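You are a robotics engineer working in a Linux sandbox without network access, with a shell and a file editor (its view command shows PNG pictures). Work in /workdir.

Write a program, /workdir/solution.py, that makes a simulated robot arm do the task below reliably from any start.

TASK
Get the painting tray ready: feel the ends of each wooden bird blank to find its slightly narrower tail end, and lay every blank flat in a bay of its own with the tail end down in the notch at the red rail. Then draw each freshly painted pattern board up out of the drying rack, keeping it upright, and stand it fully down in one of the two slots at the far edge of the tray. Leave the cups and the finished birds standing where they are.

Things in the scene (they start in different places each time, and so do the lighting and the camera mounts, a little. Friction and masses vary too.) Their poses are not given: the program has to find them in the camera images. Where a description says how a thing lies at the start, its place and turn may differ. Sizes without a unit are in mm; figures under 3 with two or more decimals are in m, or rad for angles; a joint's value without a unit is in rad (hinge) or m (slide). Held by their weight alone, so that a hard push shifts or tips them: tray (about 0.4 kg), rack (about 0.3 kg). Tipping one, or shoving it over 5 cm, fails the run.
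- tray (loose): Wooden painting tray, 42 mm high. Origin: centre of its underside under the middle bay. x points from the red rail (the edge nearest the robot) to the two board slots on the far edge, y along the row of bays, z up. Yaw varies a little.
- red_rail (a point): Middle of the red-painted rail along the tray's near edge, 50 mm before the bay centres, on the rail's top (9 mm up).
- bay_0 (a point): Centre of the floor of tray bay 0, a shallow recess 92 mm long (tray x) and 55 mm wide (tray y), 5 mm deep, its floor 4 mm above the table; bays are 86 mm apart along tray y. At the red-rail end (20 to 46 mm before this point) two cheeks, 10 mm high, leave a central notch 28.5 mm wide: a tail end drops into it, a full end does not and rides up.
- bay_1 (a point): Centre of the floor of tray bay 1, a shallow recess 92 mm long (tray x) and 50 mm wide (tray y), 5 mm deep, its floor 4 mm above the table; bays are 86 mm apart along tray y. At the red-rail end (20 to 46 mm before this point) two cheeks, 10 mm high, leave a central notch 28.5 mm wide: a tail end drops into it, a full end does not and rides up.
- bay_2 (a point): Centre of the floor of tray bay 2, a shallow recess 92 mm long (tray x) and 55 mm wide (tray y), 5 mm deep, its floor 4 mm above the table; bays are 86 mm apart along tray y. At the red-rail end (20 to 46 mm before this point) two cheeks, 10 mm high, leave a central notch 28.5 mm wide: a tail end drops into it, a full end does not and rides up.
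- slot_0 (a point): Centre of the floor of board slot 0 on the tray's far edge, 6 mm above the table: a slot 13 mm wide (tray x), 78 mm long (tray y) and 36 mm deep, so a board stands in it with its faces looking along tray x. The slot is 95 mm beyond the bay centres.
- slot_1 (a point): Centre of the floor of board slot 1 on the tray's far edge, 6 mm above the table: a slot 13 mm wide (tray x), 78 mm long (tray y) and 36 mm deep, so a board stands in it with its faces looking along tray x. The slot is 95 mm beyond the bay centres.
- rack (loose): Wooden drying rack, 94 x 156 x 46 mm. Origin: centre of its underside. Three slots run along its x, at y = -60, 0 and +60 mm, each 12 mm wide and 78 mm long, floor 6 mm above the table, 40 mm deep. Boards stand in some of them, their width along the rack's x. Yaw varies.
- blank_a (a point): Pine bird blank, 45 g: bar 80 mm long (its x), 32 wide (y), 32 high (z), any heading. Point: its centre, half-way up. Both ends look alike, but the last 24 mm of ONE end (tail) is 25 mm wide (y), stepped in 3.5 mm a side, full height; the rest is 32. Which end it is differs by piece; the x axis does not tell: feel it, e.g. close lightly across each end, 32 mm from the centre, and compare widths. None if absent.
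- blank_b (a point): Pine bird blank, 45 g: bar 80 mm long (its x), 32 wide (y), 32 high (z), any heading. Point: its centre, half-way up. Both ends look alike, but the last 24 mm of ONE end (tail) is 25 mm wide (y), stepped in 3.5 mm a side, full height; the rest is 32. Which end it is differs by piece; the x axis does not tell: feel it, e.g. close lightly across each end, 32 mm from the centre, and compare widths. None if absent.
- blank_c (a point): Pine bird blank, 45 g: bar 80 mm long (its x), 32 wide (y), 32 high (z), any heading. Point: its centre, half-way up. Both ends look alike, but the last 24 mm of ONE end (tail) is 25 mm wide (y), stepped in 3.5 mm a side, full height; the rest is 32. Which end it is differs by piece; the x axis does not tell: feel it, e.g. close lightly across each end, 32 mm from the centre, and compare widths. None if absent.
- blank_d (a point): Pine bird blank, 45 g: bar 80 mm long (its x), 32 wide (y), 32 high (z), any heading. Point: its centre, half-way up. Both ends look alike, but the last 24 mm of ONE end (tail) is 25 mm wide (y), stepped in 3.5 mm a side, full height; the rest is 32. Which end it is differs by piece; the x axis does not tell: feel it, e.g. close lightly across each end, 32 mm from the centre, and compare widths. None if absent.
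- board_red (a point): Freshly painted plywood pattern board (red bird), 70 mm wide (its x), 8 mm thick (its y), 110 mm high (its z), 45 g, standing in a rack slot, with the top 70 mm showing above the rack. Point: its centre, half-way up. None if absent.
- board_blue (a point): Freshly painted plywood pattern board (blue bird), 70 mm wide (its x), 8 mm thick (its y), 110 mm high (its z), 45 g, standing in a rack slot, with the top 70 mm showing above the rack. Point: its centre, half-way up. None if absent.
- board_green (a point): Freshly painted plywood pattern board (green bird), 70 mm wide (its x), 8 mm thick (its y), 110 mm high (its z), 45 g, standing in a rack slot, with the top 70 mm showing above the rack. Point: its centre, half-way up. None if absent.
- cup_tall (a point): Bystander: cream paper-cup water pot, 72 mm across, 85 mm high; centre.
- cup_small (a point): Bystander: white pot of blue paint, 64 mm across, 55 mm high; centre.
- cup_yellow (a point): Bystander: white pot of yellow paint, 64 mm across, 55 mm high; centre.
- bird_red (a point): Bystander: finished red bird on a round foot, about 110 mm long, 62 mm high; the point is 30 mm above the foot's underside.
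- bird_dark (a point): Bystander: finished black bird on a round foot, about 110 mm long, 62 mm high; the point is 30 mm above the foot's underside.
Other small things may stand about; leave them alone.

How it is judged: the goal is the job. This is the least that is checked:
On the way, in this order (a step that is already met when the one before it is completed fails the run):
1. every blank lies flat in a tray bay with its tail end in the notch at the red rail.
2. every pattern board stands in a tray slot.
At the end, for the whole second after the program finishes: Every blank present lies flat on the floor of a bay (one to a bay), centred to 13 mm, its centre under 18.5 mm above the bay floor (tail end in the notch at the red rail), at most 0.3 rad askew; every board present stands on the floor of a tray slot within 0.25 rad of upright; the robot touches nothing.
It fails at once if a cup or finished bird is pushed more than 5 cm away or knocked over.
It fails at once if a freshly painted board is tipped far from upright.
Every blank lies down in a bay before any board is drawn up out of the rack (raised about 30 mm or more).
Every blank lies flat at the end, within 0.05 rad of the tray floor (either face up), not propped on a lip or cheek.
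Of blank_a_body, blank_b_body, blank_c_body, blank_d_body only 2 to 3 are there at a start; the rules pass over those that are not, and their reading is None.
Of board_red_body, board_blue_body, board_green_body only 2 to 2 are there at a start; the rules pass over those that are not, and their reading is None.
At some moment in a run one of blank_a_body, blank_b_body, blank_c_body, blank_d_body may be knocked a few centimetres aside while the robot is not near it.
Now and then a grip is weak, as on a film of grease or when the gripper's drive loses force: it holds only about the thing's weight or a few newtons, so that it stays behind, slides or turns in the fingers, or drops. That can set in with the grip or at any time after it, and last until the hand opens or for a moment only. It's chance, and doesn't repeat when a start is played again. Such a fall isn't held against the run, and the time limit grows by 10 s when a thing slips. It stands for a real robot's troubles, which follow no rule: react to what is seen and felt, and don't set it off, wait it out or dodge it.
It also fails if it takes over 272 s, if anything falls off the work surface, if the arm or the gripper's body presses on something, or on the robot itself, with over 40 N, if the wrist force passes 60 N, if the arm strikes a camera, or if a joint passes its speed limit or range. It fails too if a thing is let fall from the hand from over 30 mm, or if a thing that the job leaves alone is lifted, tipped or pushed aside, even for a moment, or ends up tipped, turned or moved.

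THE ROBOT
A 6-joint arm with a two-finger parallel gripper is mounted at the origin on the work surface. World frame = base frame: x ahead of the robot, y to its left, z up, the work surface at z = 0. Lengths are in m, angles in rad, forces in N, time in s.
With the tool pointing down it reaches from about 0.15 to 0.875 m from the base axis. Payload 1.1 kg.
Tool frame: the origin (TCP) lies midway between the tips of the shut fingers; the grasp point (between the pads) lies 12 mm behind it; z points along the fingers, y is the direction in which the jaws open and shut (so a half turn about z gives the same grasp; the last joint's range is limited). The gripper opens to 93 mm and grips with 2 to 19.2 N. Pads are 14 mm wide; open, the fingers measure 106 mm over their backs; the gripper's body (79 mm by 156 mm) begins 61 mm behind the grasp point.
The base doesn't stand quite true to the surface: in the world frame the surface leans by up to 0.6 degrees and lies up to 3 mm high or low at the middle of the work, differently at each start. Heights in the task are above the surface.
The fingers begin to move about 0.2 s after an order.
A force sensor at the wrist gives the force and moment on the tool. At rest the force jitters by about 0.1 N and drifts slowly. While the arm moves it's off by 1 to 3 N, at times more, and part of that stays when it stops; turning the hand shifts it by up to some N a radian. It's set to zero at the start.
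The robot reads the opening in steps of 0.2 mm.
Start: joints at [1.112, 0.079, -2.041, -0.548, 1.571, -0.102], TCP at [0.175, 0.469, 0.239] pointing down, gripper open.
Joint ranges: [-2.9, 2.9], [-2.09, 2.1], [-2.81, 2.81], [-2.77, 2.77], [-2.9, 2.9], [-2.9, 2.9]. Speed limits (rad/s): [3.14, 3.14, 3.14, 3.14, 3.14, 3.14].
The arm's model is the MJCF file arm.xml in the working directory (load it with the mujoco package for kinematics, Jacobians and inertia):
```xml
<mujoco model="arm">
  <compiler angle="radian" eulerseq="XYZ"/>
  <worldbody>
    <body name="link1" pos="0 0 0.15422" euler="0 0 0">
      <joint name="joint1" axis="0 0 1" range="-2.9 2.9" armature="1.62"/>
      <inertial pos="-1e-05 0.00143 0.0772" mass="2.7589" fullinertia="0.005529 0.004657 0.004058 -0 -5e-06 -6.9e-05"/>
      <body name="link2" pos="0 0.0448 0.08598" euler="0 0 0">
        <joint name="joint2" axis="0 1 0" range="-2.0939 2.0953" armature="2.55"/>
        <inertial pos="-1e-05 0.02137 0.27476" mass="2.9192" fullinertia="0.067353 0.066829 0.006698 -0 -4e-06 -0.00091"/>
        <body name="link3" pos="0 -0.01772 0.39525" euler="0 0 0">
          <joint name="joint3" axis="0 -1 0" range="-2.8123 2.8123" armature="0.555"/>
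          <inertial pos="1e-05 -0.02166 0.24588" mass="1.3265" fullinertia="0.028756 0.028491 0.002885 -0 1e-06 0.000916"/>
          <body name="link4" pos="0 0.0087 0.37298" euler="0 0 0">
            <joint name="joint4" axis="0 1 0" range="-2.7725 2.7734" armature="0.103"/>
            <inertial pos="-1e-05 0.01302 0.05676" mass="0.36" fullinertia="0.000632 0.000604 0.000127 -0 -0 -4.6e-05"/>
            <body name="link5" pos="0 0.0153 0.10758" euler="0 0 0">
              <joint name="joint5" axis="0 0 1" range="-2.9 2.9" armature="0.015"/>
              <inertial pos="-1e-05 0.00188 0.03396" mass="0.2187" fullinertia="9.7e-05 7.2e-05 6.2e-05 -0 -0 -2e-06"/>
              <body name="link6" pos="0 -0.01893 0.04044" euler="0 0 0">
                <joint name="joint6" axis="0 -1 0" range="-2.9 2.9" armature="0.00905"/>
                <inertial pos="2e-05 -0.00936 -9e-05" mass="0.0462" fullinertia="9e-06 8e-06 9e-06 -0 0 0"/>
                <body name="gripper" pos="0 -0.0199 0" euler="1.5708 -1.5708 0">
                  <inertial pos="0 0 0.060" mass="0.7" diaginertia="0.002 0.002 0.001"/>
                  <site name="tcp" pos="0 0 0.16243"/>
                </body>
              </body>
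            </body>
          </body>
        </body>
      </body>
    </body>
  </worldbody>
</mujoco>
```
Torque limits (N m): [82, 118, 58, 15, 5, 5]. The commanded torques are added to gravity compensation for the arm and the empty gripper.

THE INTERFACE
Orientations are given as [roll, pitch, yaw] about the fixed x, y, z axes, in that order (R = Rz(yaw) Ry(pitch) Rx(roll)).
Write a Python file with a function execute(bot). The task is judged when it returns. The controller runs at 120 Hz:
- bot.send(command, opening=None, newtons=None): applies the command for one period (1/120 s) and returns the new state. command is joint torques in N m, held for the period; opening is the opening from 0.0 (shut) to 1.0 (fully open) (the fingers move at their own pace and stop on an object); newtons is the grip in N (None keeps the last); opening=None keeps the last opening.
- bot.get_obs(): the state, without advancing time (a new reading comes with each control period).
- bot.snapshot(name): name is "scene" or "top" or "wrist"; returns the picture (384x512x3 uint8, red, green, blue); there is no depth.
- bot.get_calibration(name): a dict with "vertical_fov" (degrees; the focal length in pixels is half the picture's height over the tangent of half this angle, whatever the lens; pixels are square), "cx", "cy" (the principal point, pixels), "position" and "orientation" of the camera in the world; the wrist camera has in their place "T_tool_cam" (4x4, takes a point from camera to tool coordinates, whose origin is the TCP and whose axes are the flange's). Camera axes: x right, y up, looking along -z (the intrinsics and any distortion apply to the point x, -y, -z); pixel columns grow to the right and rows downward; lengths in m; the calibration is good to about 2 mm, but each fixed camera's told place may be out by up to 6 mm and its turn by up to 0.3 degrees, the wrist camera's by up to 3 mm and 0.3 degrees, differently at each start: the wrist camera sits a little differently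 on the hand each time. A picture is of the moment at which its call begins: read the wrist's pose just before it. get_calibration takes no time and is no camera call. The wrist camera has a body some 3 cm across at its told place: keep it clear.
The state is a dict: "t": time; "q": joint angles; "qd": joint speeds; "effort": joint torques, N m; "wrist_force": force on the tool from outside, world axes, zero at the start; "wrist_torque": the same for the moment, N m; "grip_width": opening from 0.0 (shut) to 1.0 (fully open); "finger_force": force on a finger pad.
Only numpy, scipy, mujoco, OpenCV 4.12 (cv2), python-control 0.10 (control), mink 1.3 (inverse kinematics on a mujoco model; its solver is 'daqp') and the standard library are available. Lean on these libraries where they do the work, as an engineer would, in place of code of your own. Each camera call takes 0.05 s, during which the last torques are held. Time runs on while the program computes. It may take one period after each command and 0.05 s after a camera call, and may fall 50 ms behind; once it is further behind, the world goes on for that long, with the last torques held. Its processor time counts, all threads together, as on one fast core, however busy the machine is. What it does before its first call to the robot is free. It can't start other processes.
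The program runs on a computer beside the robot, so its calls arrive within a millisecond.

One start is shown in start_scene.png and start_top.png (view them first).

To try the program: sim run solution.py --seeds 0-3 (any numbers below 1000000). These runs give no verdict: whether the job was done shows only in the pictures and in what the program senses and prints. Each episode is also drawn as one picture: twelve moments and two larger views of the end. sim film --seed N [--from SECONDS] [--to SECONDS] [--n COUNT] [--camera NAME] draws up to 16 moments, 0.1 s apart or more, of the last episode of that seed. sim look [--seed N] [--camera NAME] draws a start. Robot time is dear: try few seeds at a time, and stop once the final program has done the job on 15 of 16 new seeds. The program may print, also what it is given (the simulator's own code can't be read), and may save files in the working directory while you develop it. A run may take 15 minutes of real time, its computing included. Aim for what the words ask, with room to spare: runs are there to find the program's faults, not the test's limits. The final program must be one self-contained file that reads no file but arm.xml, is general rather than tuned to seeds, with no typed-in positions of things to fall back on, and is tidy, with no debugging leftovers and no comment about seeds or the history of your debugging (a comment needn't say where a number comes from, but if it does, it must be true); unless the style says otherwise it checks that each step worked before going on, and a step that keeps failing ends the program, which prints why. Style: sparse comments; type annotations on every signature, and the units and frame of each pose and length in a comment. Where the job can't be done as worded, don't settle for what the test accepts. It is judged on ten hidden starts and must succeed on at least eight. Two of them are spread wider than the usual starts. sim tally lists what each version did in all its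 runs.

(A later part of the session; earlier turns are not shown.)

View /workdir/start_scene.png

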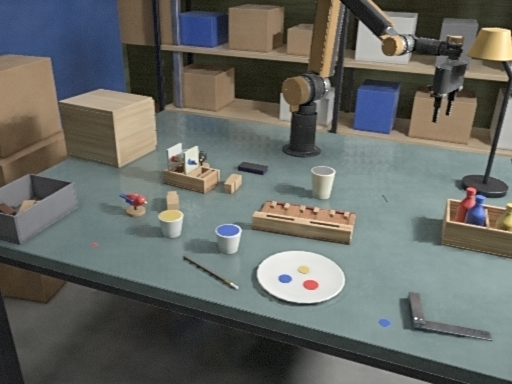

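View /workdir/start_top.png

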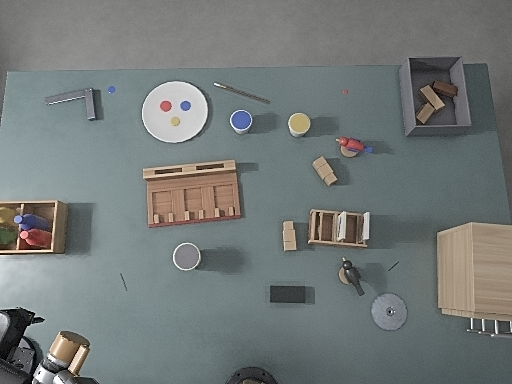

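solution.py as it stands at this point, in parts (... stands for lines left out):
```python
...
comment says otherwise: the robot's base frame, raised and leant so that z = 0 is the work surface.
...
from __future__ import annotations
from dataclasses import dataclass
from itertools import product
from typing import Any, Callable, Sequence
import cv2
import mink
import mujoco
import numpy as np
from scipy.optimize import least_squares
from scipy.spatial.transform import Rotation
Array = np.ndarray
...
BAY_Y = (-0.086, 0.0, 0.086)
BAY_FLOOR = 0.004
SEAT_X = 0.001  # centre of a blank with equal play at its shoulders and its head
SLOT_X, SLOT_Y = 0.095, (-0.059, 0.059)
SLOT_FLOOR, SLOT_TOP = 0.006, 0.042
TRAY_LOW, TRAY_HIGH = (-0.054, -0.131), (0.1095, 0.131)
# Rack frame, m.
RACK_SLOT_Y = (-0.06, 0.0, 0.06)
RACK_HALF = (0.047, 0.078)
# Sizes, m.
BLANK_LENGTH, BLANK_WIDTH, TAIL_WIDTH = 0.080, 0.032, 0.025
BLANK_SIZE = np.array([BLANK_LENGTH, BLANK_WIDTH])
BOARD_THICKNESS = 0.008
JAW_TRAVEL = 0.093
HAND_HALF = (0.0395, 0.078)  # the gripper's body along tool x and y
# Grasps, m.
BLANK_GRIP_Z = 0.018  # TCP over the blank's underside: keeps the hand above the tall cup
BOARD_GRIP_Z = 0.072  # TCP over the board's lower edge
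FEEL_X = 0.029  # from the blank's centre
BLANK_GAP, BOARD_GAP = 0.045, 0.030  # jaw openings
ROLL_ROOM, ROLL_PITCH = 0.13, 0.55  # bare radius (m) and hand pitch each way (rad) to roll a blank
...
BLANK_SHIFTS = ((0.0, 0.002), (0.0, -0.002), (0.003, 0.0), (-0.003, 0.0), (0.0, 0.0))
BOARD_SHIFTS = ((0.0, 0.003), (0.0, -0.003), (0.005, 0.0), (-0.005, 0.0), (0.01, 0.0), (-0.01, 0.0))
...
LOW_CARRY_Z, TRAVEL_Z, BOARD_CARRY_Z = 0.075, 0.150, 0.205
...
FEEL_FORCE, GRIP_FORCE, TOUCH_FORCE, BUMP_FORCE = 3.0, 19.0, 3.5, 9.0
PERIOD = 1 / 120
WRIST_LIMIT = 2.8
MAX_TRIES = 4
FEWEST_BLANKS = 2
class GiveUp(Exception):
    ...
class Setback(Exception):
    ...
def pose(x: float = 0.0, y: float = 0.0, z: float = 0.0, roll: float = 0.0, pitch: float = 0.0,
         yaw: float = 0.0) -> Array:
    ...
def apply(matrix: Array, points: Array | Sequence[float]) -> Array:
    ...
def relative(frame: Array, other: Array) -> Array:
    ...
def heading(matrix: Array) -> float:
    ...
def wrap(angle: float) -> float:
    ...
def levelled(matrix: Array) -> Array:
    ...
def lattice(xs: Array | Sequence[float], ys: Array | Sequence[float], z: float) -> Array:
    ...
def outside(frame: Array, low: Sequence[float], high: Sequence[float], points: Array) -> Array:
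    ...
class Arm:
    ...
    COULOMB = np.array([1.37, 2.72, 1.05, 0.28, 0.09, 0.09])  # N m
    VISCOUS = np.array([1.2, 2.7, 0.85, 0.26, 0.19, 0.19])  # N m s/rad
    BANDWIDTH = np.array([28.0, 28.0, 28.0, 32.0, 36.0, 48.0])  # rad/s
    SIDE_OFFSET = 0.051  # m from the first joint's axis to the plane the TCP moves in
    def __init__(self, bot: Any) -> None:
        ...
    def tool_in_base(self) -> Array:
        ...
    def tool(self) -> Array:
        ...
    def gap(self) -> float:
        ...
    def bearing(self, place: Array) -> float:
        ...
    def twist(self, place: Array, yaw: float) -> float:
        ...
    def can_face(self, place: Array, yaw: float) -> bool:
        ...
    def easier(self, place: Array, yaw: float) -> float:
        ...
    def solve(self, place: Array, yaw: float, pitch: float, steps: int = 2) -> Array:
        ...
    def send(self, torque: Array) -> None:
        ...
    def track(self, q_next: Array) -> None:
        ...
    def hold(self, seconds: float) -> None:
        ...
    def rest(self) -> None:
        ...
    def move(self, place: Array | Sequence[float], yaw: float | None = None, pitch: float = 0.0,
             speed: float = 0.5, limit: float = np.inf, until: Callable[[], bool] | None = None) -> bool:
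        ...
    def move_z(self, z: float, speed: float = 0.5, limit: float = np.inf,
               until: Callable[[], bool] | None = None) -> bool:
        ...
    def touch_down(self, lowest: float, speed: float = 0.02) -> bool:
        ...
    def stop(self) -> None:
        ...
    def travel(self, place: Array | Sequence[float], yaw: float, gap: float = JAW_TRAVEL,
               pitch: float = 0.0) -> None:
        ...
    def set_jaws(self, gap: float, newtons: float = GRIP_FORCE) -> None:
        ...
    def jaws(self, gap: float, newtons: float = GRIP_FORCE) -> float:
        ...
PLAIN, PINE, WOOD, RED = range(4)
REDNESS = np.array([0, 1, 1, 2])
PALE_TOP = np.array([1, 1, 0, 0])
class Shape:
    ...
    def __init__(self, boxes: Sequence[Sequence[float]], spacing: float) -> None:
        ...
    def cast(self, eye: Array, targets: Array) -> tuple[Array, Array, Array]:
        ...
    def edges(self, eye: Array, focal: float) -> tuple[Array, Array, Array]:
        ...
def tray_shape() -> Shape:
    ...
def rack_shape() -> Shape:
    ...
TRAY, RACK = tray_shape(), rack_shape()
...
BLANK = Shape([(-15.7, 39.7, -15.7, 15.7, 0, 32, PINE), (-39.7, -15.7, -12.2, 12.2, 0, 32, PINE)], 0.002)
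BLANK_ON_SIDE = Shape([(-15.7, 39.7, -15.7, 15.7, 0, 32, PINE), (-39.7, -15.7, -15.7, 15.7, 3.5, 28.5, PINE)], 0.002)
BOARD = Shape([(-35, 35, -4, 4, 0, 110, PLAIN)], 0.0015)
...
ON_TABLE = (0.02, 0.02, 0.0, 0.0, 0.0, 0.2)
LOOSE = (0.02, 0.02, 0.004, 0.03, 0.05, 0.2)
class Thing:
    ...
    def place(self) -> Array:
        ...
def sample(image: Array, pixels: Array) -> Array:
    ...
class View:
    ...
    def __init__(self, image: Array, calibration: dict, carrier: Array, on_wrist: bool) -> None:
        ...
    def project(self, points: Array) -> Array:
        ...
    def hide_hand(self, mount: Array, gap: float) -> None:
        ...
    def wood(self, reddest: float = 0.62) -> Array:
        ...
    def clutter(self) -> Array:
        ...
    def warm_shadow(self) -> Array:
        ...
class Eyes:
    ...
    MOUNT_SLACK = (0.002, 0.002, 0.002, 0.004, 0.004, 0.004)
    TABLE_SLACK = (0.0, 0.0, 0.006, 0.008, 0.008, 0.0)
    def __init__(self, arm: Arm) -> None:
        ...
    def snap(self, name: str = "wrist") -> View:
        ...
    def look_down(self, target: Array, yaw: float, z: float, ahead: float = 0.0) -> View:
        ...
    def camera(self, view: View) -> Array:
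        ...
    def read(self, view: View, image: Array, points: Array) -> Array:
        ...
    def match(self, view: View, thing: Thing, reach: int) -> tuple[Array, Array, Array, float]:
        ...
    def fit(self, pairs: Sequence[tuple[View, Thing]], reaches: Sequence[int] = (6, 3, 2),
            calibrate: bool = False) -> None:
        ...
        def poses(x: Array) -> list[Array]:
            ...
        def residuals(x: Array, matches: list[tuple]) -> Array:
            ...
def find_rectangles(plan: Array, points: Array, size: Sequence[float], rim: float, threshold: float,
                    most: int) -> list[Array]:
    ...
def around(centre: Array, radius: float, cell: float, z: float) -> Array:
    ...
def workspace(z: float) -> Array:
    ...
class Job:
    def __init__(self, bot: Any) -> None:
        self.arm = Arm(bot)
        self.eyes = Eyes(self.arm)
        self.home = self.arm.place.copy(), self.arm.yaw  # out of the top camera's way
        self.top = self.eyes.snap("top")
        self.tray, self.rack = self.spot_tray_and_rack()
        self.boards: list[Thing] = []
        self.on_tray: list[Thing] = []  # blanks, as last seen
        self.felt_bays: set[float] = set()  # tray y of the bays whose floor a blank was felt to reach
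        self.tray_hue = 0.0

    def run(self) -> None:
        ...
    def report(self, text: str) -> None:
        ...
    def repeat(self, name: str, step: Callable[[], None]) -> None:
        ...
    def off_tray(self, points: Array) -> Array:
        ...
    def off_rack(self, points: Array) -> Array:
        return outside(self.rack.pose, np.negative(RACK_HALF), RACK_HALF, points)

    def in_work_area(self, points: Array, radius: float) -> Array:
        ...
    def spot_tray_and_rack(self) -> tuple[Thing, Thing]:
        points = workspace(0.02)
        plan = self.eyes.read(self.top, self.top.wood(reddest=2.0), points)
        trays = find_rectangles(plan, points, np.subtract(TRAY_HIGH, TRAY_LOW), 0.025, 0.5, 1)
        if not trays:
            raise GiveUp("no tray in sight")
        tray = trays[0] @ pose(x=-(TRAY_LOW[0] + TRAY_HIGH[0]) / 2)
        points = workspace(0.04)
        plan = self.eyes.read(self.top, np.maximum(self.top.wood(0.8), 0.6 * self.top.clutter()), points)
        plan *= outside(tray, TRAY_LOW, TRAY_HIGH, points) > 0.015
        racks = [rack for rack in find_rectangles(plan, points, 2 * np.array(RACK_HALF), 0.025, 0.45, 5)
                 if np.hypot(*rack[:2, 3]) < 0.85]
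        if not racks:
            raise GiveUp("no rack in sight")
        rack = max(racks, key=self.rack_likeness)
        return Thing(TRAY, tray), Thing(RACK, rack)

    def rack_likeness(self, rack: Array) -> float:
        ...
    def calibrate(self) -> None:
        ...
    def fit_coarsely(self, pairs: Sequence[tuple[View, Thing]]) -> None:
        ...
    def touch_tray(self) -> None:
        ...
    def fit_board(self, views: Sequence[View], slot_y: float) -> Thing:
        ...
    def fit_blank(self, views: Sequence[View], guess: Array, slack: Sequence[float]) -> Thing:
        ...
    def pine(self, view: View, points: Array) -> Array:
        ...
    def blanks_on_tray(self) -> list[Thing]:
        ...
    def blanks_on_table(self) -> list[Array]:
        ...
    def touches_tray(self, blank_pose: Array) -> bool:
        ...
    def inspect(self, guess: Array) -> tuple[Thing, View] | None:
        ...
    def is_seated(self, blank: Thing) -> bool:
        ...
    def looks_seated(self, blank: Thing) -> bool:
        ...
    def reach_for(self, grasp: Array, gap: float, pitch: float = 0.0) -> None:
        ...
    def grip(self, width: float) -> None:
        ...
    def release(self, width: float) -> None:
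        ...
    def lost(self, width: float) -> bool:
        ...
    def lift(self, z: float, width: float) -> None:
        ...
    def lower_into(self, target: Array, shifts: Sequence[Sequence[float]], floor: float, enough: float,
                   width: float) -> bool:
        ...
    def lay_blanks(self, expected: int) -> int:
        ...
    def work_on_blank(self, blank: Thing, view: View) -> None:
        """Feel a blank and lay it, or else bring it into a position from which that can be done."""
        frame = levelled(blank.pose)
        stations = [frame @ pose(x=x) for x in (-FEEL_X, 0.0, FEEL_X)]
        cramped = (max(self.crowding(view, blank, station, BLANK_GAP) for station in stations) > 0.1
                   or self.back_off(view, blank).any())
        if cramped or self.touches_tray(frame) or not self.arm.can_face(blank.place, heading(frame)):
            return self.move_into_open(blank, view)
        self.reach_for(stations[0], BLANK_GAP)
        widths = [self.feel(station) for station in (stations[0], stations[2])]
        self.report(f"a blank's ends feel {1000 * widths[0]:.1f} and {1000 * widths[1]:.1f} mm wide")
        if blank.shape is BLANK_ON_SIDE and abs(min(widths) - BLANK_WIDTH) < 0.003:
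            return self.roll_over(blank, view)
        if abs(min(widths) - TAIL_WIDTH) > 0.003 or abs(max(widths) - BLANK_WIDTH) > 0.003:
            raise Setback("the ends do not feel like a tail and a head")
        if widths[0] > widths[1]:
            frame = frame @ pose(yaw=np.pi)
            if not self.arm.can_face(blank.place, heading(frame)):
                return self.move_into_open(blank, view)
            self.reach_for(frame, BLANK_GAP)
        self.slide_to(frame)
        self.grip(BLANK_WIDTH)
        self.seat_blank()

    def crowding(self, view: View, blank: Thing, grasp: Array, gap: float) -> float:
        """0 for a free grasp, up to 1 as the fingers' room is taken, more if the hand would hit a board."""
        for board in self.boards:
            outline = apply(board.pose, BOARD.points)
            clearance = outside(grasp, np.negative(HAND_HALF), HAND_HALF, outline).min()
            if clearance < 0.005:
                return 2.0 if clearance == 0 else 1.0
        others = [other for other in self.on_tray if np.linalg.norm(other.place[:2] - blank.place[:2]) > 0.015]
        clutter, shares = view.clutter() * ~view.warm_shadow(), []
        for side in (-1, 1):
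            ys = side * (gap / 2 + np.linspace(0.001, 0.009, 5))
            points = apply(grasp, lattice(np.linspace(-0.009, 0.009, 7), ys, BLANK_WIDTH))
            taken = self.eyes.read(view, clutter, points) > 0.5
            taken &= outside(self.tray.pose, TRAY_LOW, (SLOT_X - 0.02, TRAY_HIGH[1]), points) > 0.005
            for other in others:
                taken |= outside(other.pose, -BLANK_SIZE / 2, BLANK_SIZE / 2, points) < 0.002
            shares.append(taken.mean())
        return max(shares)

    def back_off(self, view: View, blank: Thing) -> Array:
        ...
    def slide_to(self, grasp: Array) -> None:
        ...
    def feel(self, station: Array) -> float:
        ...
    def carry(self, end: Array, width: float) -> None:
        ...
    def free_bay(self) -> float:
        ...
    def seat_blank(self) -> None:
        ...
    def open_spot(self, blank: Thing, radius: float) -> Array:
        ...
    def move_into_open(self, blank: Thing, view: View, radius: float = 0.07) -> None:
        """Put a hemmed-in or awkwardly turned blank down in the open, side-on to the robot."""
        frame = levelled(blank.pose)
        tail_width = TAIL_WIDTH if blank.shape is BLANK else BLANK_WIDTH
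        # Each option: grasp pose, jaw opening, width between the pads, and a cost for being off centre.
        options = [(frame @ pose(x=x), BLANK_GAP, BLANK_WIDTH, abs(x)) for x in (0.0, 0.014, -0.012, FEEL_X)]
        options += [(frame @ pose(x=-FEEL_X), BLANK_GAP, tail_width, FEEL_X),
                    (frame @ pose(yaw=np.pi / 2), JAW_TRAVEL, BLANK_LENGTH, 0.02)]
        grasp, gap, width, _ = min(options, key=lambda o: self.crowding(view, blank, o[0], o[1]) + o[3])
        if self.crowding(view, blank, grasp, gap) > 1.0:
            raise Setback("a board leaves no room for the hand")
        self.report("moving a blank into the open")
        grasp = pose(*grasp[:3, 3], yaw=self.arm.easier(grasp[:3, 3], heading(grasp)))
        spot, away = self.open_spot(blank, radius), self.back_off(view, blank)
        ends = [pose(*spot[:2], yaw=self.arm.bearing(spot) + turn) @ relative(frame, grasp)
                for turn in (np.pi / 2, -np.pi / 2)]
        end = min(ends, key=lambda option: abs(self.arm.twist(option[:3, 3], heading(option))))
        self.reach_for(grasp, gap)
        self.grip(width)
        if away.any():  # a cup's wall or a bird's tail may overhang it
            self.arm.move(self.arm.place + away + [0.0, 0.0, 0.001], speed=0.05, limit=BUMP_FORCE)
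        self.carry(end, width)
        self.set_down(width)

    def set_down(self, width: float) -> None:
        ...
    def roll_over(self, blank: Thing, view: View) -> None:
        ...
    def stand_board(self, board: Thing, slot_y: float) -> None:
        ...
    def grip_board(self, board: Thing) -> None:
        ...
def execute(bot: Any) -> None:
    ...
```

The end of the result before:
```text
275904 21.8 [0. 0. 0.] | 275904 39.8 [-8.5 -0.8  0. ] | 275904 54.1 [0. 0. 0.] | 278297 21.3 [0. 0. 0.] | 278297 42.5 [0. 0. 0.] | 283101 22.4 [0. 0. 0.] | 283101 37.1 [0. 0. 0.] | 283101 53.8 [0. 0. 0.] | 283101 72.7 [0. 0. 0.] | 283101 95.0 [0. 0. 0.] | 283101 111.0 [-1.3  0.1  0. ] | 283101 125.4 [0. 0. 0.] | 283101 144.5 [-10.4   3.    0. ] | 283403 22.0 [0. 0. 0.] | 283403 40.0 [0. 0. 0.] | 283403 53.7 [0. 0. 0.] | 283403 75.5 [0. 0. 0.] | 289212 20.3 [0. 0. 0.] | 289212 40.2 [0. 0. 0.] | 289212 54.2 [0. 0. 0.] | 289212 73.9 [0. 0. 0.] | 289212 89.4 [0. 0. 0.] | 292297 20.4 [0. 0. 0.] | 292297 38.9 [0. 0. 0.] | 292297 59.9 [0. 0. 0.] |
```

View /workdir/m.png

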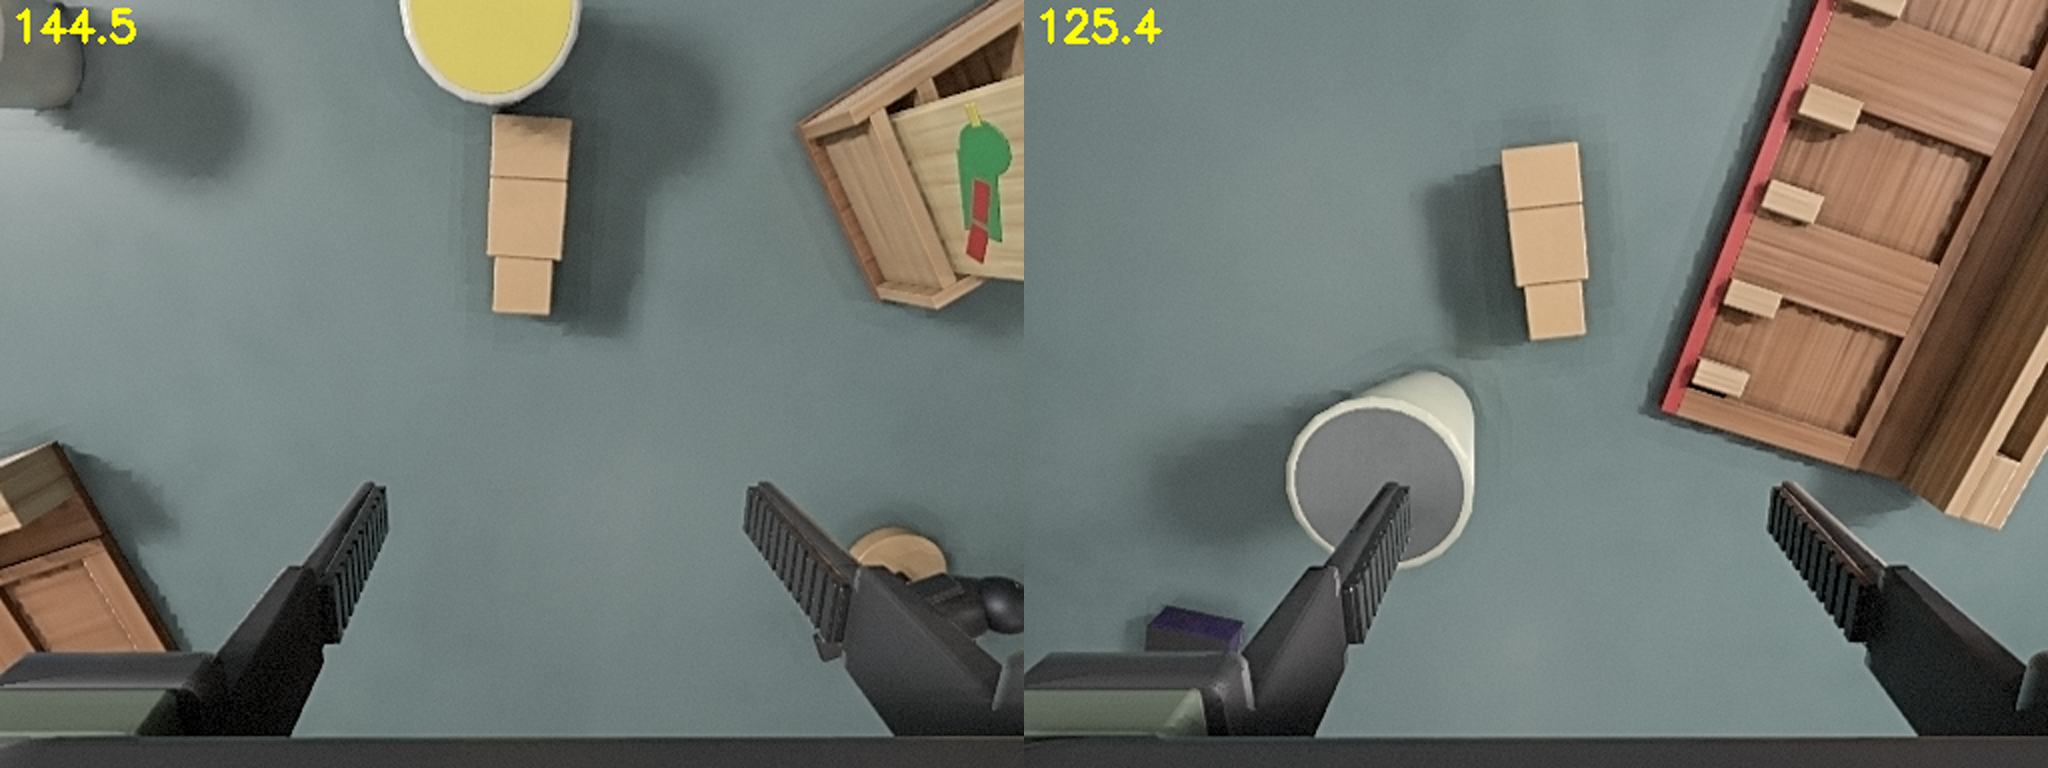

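```bash
cd /workdir; python - <<'E'
s=open('solution.py').read()
def rep(a,b):
    global s
    assert a in s,a
    s=s.replace(a,b)
rep("""        cramped = (max(self.crowding(view, blank, station, BLANK_GAP) for station in stations) > 0.1
                   or self.back_off(view, blank).any())
""","""        crowding = max(self.crowding(view, blank, station, BLANK_GAP) for station in stations)
        # On a spot chosen for being bare, what looks like clutter is glare.
        in_open = any(np.linalg.norm(spot[:2] - blank.place[:2]) < 0.01 for spot in self.open_spots)
        cramped = crowding > 1 or (not in_open and (crowding > 0.1 or self.back_off(view, blank).any()))
""")
rep("""        self.carry(end, width)
        self.set_down(width)
""","""        self.carry(end, width)
        self.set_down(width)
        self.open_spots.append(spot)
""")
rep("""        self.tray_hue = 0.0
""","""        self.open_spots: list[Array] = []  # where blanks have been put down in the open
        self.tray_hue = 0.0
""")
rep("return 2.0 if clearance == 0 else 1.0","return 2.0 - 100 * clearance")
rep("""        if self.crowding(view, blank, grasp, gap) > 1.0:""","""        if self.crowding(view, blank, grasp, gap) >= 2.0:""")
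rep("""0 for a free grasp, up to 1 as the fingers' room is taken, more if the hand would hit a board.""","""0 if a grasp is free, to 1 as the fingers' room fills, to 2 as the hand comes to hit a board.""")
rep("""        for board in self.boards:
            outline = apply(board.pose, BOARD.points)
            clearance = outside(grasp, np.negative(HAND_HALF), HAND_HALF, outline).min()
            if clearance < 0.005:
                return 2.0 - 100 * clearance
""","""        clearance = min(outside(grasp, -HAND_HALF, HAND_HALF, apply(board.pose, BOARD.points)).min()
                        for board in self.boards)
        if clearance < 0.005:
            return 2.0 - 100 * clearance
""")
rep("HAND_HALF = (0.0395, 0.078)","HAND_HALF = np.array([0.0395, 0.078])")
rep("RACK_HALF = (0.047, 0.078)","RACK_HALF = np.array([0.047, 0.078])")
rep("np.negative(RACK_HALF)","-RACK_HALF");rep("2 * np.array(RACK_HALF)","2 * RACK_HALF")
open('solution.py','w').write(s)
E
cat -n solution.py | sed -n '1,60p;470,640p'; awk 'length>120{print FILENAME": "FNR}' solution.py
```

```text
     1	"""Lay the bird blanks tail-first in the tray's bays, then stand the pattern boards in its slots.
     2	
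     3	Units: m, rad, N, s. A pose is a 4x4 matrix. Poses and points are in the table frame unless a
     4	comment says otherwise: the robot's base frame, raised and leant so that z = 0 is the work surface.
     5	"""
     6	from __future__ import annotations
     7	
     8	from dataclasses import dataclass
     9	from itertools import product
    10	from typing import Any, Callable, Sequence
    11	
    12	import cv2
    13	import mink
    14	import mujoco
    15	import numpy as np
    16	from scipy.optimize import least_squares
    17	from scipy.spatial.transform import Rotation
    18	
    19	Array = np.ndarray
    20	
    21	# Tray frame, m.
    22	BAY_Y = (-0.086, 0.0, 0.086)
    23	BAY_FLOOR = 0.004
    24	SEAT_X = 0.001  # centre of a blank with equal play at its shoulders and its head
    25	SLOT_X, SLOT_Y = 0.095, (-0.059, 0.059)
    26	SLOT_FLOOR, SLOT_TOP = 0.006, 0.042
    27	TRAY_LOW, TRAY_HIGH = (-0.054, -0.131), (0.1095, 0.131)
    28	# Rack frame, m.
    29	RACK_SLOT_Y = (-0.06, 0.0, 0.06)
    30	RACK_HALF = np.array([0.047, 0.078])
    31	# Sizes, m.
    32	BLANK_LENGTH, BLANK_WIDTH, TAIL_WIDTH = 0.080, 0.032, 0.025
    33	BLANK_SIZE = np.array([BLANK_LENGTH, BLANK_WIDTH])
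    34	BOARD_THICKNESS = 0.008
    35	JAW_TRAVEL = 0.093
    36	HAND_HALF = np.array([0.0395, 0.078])  # the gripper's body along tool x and y
    37	# Grasps, m.
    38	BLANK_GRIP_Z = 0.018  # TCP over the blank's underside: keeps the hand above the tall cup
    39	BOARD_GRIP_Z = 0.072  # TCP over the board's lower edge
    40	FEEL_X = 0.029  # from the blank's centre
    41	BLANK_GAP, BOARD_GAP = 0.045, 0.030  # jaw openings
    42	ROLL_ROOM, ROLL_PITCH = 0.13, 0.55  # bare radius (m) and hand pitch each way (rad) to roll a blank
    43	# Shifts (x, y in the frame of the thing as it should end up) to try when it catches on an edge, m.
    44	BLANK_SHIFTS = ((0.0, 0.002), (0.0, -0.002), (0.003, 0.0), (-0.003, 0.0), (0.0, 0.0))
    45	BOARD_SHIFTS = ((0.0, 0.003), (0.0, -0.003), (0.005, 0.0), (-0.005, 0.0), (0.01, 0.0), (-0.01, 0.0))
    46	# TCP heights over the table, m.
    47	LOW_CARRY_Z, TRAVEL_Z, BOARD_CARRY_Z = 0.075, 0.150, 0.205
    48	# Forces, N.
    49	FEEL_FORCE, GRIP_FORCE, TOUCH_FORCE, BUMP_FORCE = 3.0, 19.0, 3.5, 9.0
    50	
    51	PERIOD = 1 / 120
    52	WRIST_LIMIT = 2.8
    53	MAX_TRIES = 4
    54	FEWEST_BLANKS = 2
    55	
    56	
    57	class GiveUp(Exception):
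    58	    """The job cannot go on."""
    59	
    60	
   470	
   471	        def poses(x: Array) -> list[Array]:
   472	            change = np.zeros_like(slack)
   473	            change[free] = x * slack[free]
   474	            return [start @ pose(*row) if row.any() else start for start, row in zip(starts, change)]
   475	
   476	        def residuals(x: Array, matches: list[tuple]) -> Array:
   477	            mount, table, *placed = poses(x)
   478	            errors = [x]
   479	            for (view, thing), (points, normals, pixels, _) in zip(pairs, matches):
   480	                to_camera = relative(view.carrier @ mount, table @ placed[things.index(thing)])
   481	                errors.append(((view.project(apply(to_camera, points)) - pixels) * normals).sum(axis=1))
   482	            return np.concatenate(errors)
   483	
   484	        x = np.zeros(free.sum())
   485	        for reach in reaches:
   486	            matches = [self.match(view, thing, reach) for view, thing in pairs]
   487	            x = least_squares(residuals, x, args=(matches,), loss="cauchy", f_scale=0.25 * reach,
   488	                              max_nfev=10, ftol=1e-4).x
   489	            self.mount, self.arm.table, *placed = poses(x)
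   490	            for thing, placed_pose in zip(things, placed):
   491	                thing.pose = placed_pose
   492	        for thing in things:
   493	            thing.support = np.mean([self.match(view, thing, 2)[3] for view, other in pairs if other is thing])
   494	
   495	
   496	def find_rectangles(plan: Array, points: Array, size: Sequence[float], rim: float, threshold: float,
   497	                    most: int) -> list[Array]:
   498	    """Poses (z = 0), best first, of rectangles of `size` (m) that stand out from a `rim` (m) round them.
   499	
   500	    `plan` holds a value from 0 to 1 for each of the lattice's `points`.
   501	    """
   502	    cell = np.linalg.norm(points[1, 0] - points[0, 0])
   503	    half = np.array(size) / 2
   504	    radius = int((np.linalg.norm(half) + rim) / cell) + 1
   505	    span = np.arange(-radius, radius + 1) * cell
   506	    window, yaws, scores = lattice(span, span, 0.0), np.radians(np.arange(-90, 90, 6)), []
   507	    for yaw in yaws:
   508	        distance = outside(pose(yaw=yaw), -half, half, window)
   509	        inner, ring = distance == 0, (distance > 0) & (distance < rim)
   510	        kernel = (inner / inner.sum() - ring / ring.sum()).astype(np.float32)
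   511	        scores.append(cv2.filter2D(plan.astype(np.float32), -1, kernel, borderType=cv2.BORDER_REPLICATE))
   512	    best, turn, found = np.max(scores, axis=0), np.argmax(scores, axis=0), []
   513	    while best.max() > threshold and len(found) < most:
   514	        index = np.unravel_index(best.argmax(), best.shape)
   515	        found.append(pose(*points[index][:2], yaw=yaws[turn[index]]))
   516	        best[outside(found[-1], -half, half, points) < 0.8 * half.min()] = 0.0
   517	    return found
   518	
   519	
   520	def around(centre: Array, radius: float, cell: float, z: float) -> Array:
   521	    span = np.arange(-radius, radius, cell)
   522	    return lattice(centre[0] + span, centre[1] + span, z)
   523	
   524	
   525	def workspace(z: float) -> Array:
   526	    return lattice(np.arange(0.18, 0.87, 0.003), np.arange(-0.63, 0.6, 0.003), z)
   527	
   528	
   529	# ---------------------------------------------------------------- the job
   530	
   531	class Job:
   532	    def __init__(self, bot: Any) -> None:
   533	        self.arm = Arm(bot)
   534	        self.eyes = Eyes(self.arm)
   535	        self.home = self.arm.place.copy(), self.arm.yaw  # out of the top camera's way
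   536	        self.top = self.eyes.snap("top")
   537	        self.tray, self.rack = self.spot_tray_and_rack()
   538	        self.boards: list[Thing] = []
   539	        self.on_tray: list[Thing] = []  # blanks, as last seen
   540	        self.felt_bays: set[float] = set()  # tray y of the bays whose floor a blank was felt to reach
   541	        self.open_spots: list[Array] = []  # where blanks have been put down in the open
   542	        self.tray_hue = 0.0
   543	
   544	    def run(self) -> None:
   545	        self.calibrate()
   546	        count = self.lay_blanks(0)
   547	        for board, slot_y in zip(self.boards, SLOT_Y[::-1]):
   548	            self.repeat("standing a board", lambda: self.stand_board(board, slot_y))
   549	        self.lay_blanks(count)
   550	        print(f"Done: {count} blanks laid, {len(self.boards)} boards stood.")
   551	
   552	    def report(self, text: str) -> None:
   553	        print(f"{self.arm.state['t']:.0f} s: {text}")
   554	
   555	    def repeat(self, name: str, step: Callable[[], None]) -> None:
   556	        for _ in range(MAX_TRIES):
   557	            try:
   558	                return step()
   559	            except Setback as setback:
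   560	                self.report(f"{name}: {setback}")
   561	        raise GiveUp(f"{name} failed {MAX_TRIES} times")
   562	
   563	    # ------------------------------------------------------------ finding things
   564	
   565	    def off_tray(self, points: Array) -> Array:
   566	        return outside(self.tray.pose, TRAY_LOW, TRAY_HIGH, points)
   567	
   568	    def off_rack(self, points: Array) -> Array:
   569	        return outside(self.rack.pose, -RACK_HALF, RACK_HALF, points)
   570	
   571	    def in_work_area(self, points: Array, radius: float) -> Array:
   572	        """Whether points lie within `radius` (m) of the spot midway between tray and rack."""
   573	        return np.linalg.norm(points[..., :2] - (self.tray.place + self.rack.place)[:2] / 2, axis=-1) < radius
   574	
   575	    def spot_tray_and_rack(self) -> tuple[Thing, Thing]:
   576	        points = workspace(0.02)
   577	        plan = self.eyes.read(self.top, self.top.wood(reddest=2.0), points)
   578	        trays = find_rectangles(plan, points, np.subtract(TRAY_HIGH, TRAY_LOW), 0.025, 0.5, 1)
   579	        if not trays:
   580	            raise GiveUp("no tray in sight")
   581	        tray = trays[0] @ pose(x=-(TRAY_LOW[0] + TRAY_HIGH[0]) / 2)
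   582	        points = workspace(0.04)
   583	        plan = self.eyes.read(self.top, np.maximum(self.top.wood(0.8), 0.6 * self.top.clutter()), points)
   584	        plan *= outside(tray, TRAY_LOW, TRAY_HIGH, points) > 0.015
   585	        racks = [rack for rack in find_rectangles(plan, points, 2 * RACK_HALF, 0.025, 0.45, 5)
   586	                 if np.hypot(*rack[:2, 3]) < 0.85]
   587	        if not racks:
   588	            raise GiveUp("no rack in sight")
   589	        rack = max(racks, key=self.rack_likeness)
   590	        return Thing(TRAY, tray), Thing(RACK, rack)
   591	
   592	    def rack_likeness(self, rack: Array) -> float:
   593	        """High for wood that stands free on every side, unlike a corner of some bigger box."""
   594	        wood, taken = self.top.wood(0.8), np.maximum(self.top.clutter(), 1 - self.top.usable)
   595	        xs, ys = (np.linspace(-half, half, 20) for half in RACK_HALF)
   596	        beyond = np.linspace(0.025, 0.07, 10)
   597	        sides = [lattice(sign * (RACK_HALF[0] + beyond), ys, 0.04) for sign in (-1, 1)]
   598	        sides += [lattice(xs, sign * (RACK_HALF[1] + beyond), 0.04) for sign in (-1, 1)]
   599	        hemmed = max(self.eyes.read(self.top, taken, apply(rack, side)).mean() for side in sides)
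   600	        return self.eyes.read(self.top, wood, apply(rack, lattice(xs, ys, 0.04))).mean() - 0.6 * hemmed
   601	
   602	    def calibrate(self) -> None:
   603	        """Fit tray, rack, table and camera mount together from several sides, then find the boards."""
   604	        pairs = []
   605	        tray_middle = apply(self.tray.pose, [0.028, 0.0, 0.0])
   606	        for thing, target, turns in ((self.rack, self.rack.place, (0.0, -1.57)),
   607	                                     (self.tray, tray_middle, (-1.57, 0.0, 1.57))):
   608	            yaw = self.arm.easier(target, heading(thing.pose))
   609	            for turn in turns:
   610	                z = 0.2 if turn == 0.0 or thing is self.rack else TRAVEL_Z
   611	                turn = turn if self.arm.can_face(target, yaw + turn) else -turn
   612	                pairs.append((self.eyes.look_down(target, yaw + turn, z, ahead=0.04), thing))
   613	        self.fit_coarsely(pairs[:2])
   614	        self.eyes.fit(pairs[2:], (20, 12, 6))
   615	        self.eyes.fit(pairs, (5, 3, 2), calibrate=True)
   616	        for name, thing in (("tray", self.tray), ("rack", self.rack)):
   617	            if thing.support < 0.35:
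   618	                raise GiveUp(f"the {name} does not look as expected from close by")
   619	        self.touch_tray()
   620	        options = [self.fit_board([view for view, _ in pairs[:2]], y) for y in RACK_SLOT_Y]
   621	        self.boards = sorted(options, key=lambda board: board.support)[1:]
   622	        self.boards.sort(key=lambda board: self.off_tray(board.place))
   623	
   624	    def fit_coarsely(self, pairs: Sequence[tuple[View, Thing]]) -> None:
   625	        """The rack's slats repeat, so fit it from several starts along their row and keep the best."""
   626	        trials = [Thing(RACK, self.rack.pose @ pose(y=y)) for y in (0.0, -0.01, 0.01, -0.02, 0.02)]
   627	        for trial in trials:
   628	            self.eyes.fit([(view, trial) for view, _ in pairs], (12, 6, 3))
   629	        self.rack.pose = max(trials, key=lambda trial: trial.support).pose
   630	
   631	    def touch_tray(self) -> None:
   632	        """Pictures give only the camera's height over the table; a touch gives the finger tips'."""
   633	        spot = apply(self.tray.pose, [SLOT_X, 0.0, SLOT_TOP])
   634	        self.arm.travel([*spot[:2], TRAVEL_Z], self.arm.easier(spot, self.arm.yaw), gap=0.0)
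   635	        self.arm.move_z(SLOT_TOP + 0.012, limit=BUMP_FORCE)
   636	        if not self.arm.touch_down(SLOT_TOP - 0.012, speed=0.01):
   637	            raise GiveUp("the tray is not where it was seen")
   638	        error = self.arm.tool()[2, 3] - SLOT_TOP
   639	        self.arm.table = self.arm.table @ pose(z=error)
   640	        self.arm.place = self.arm.place - [0.0, 0.0, error]
```

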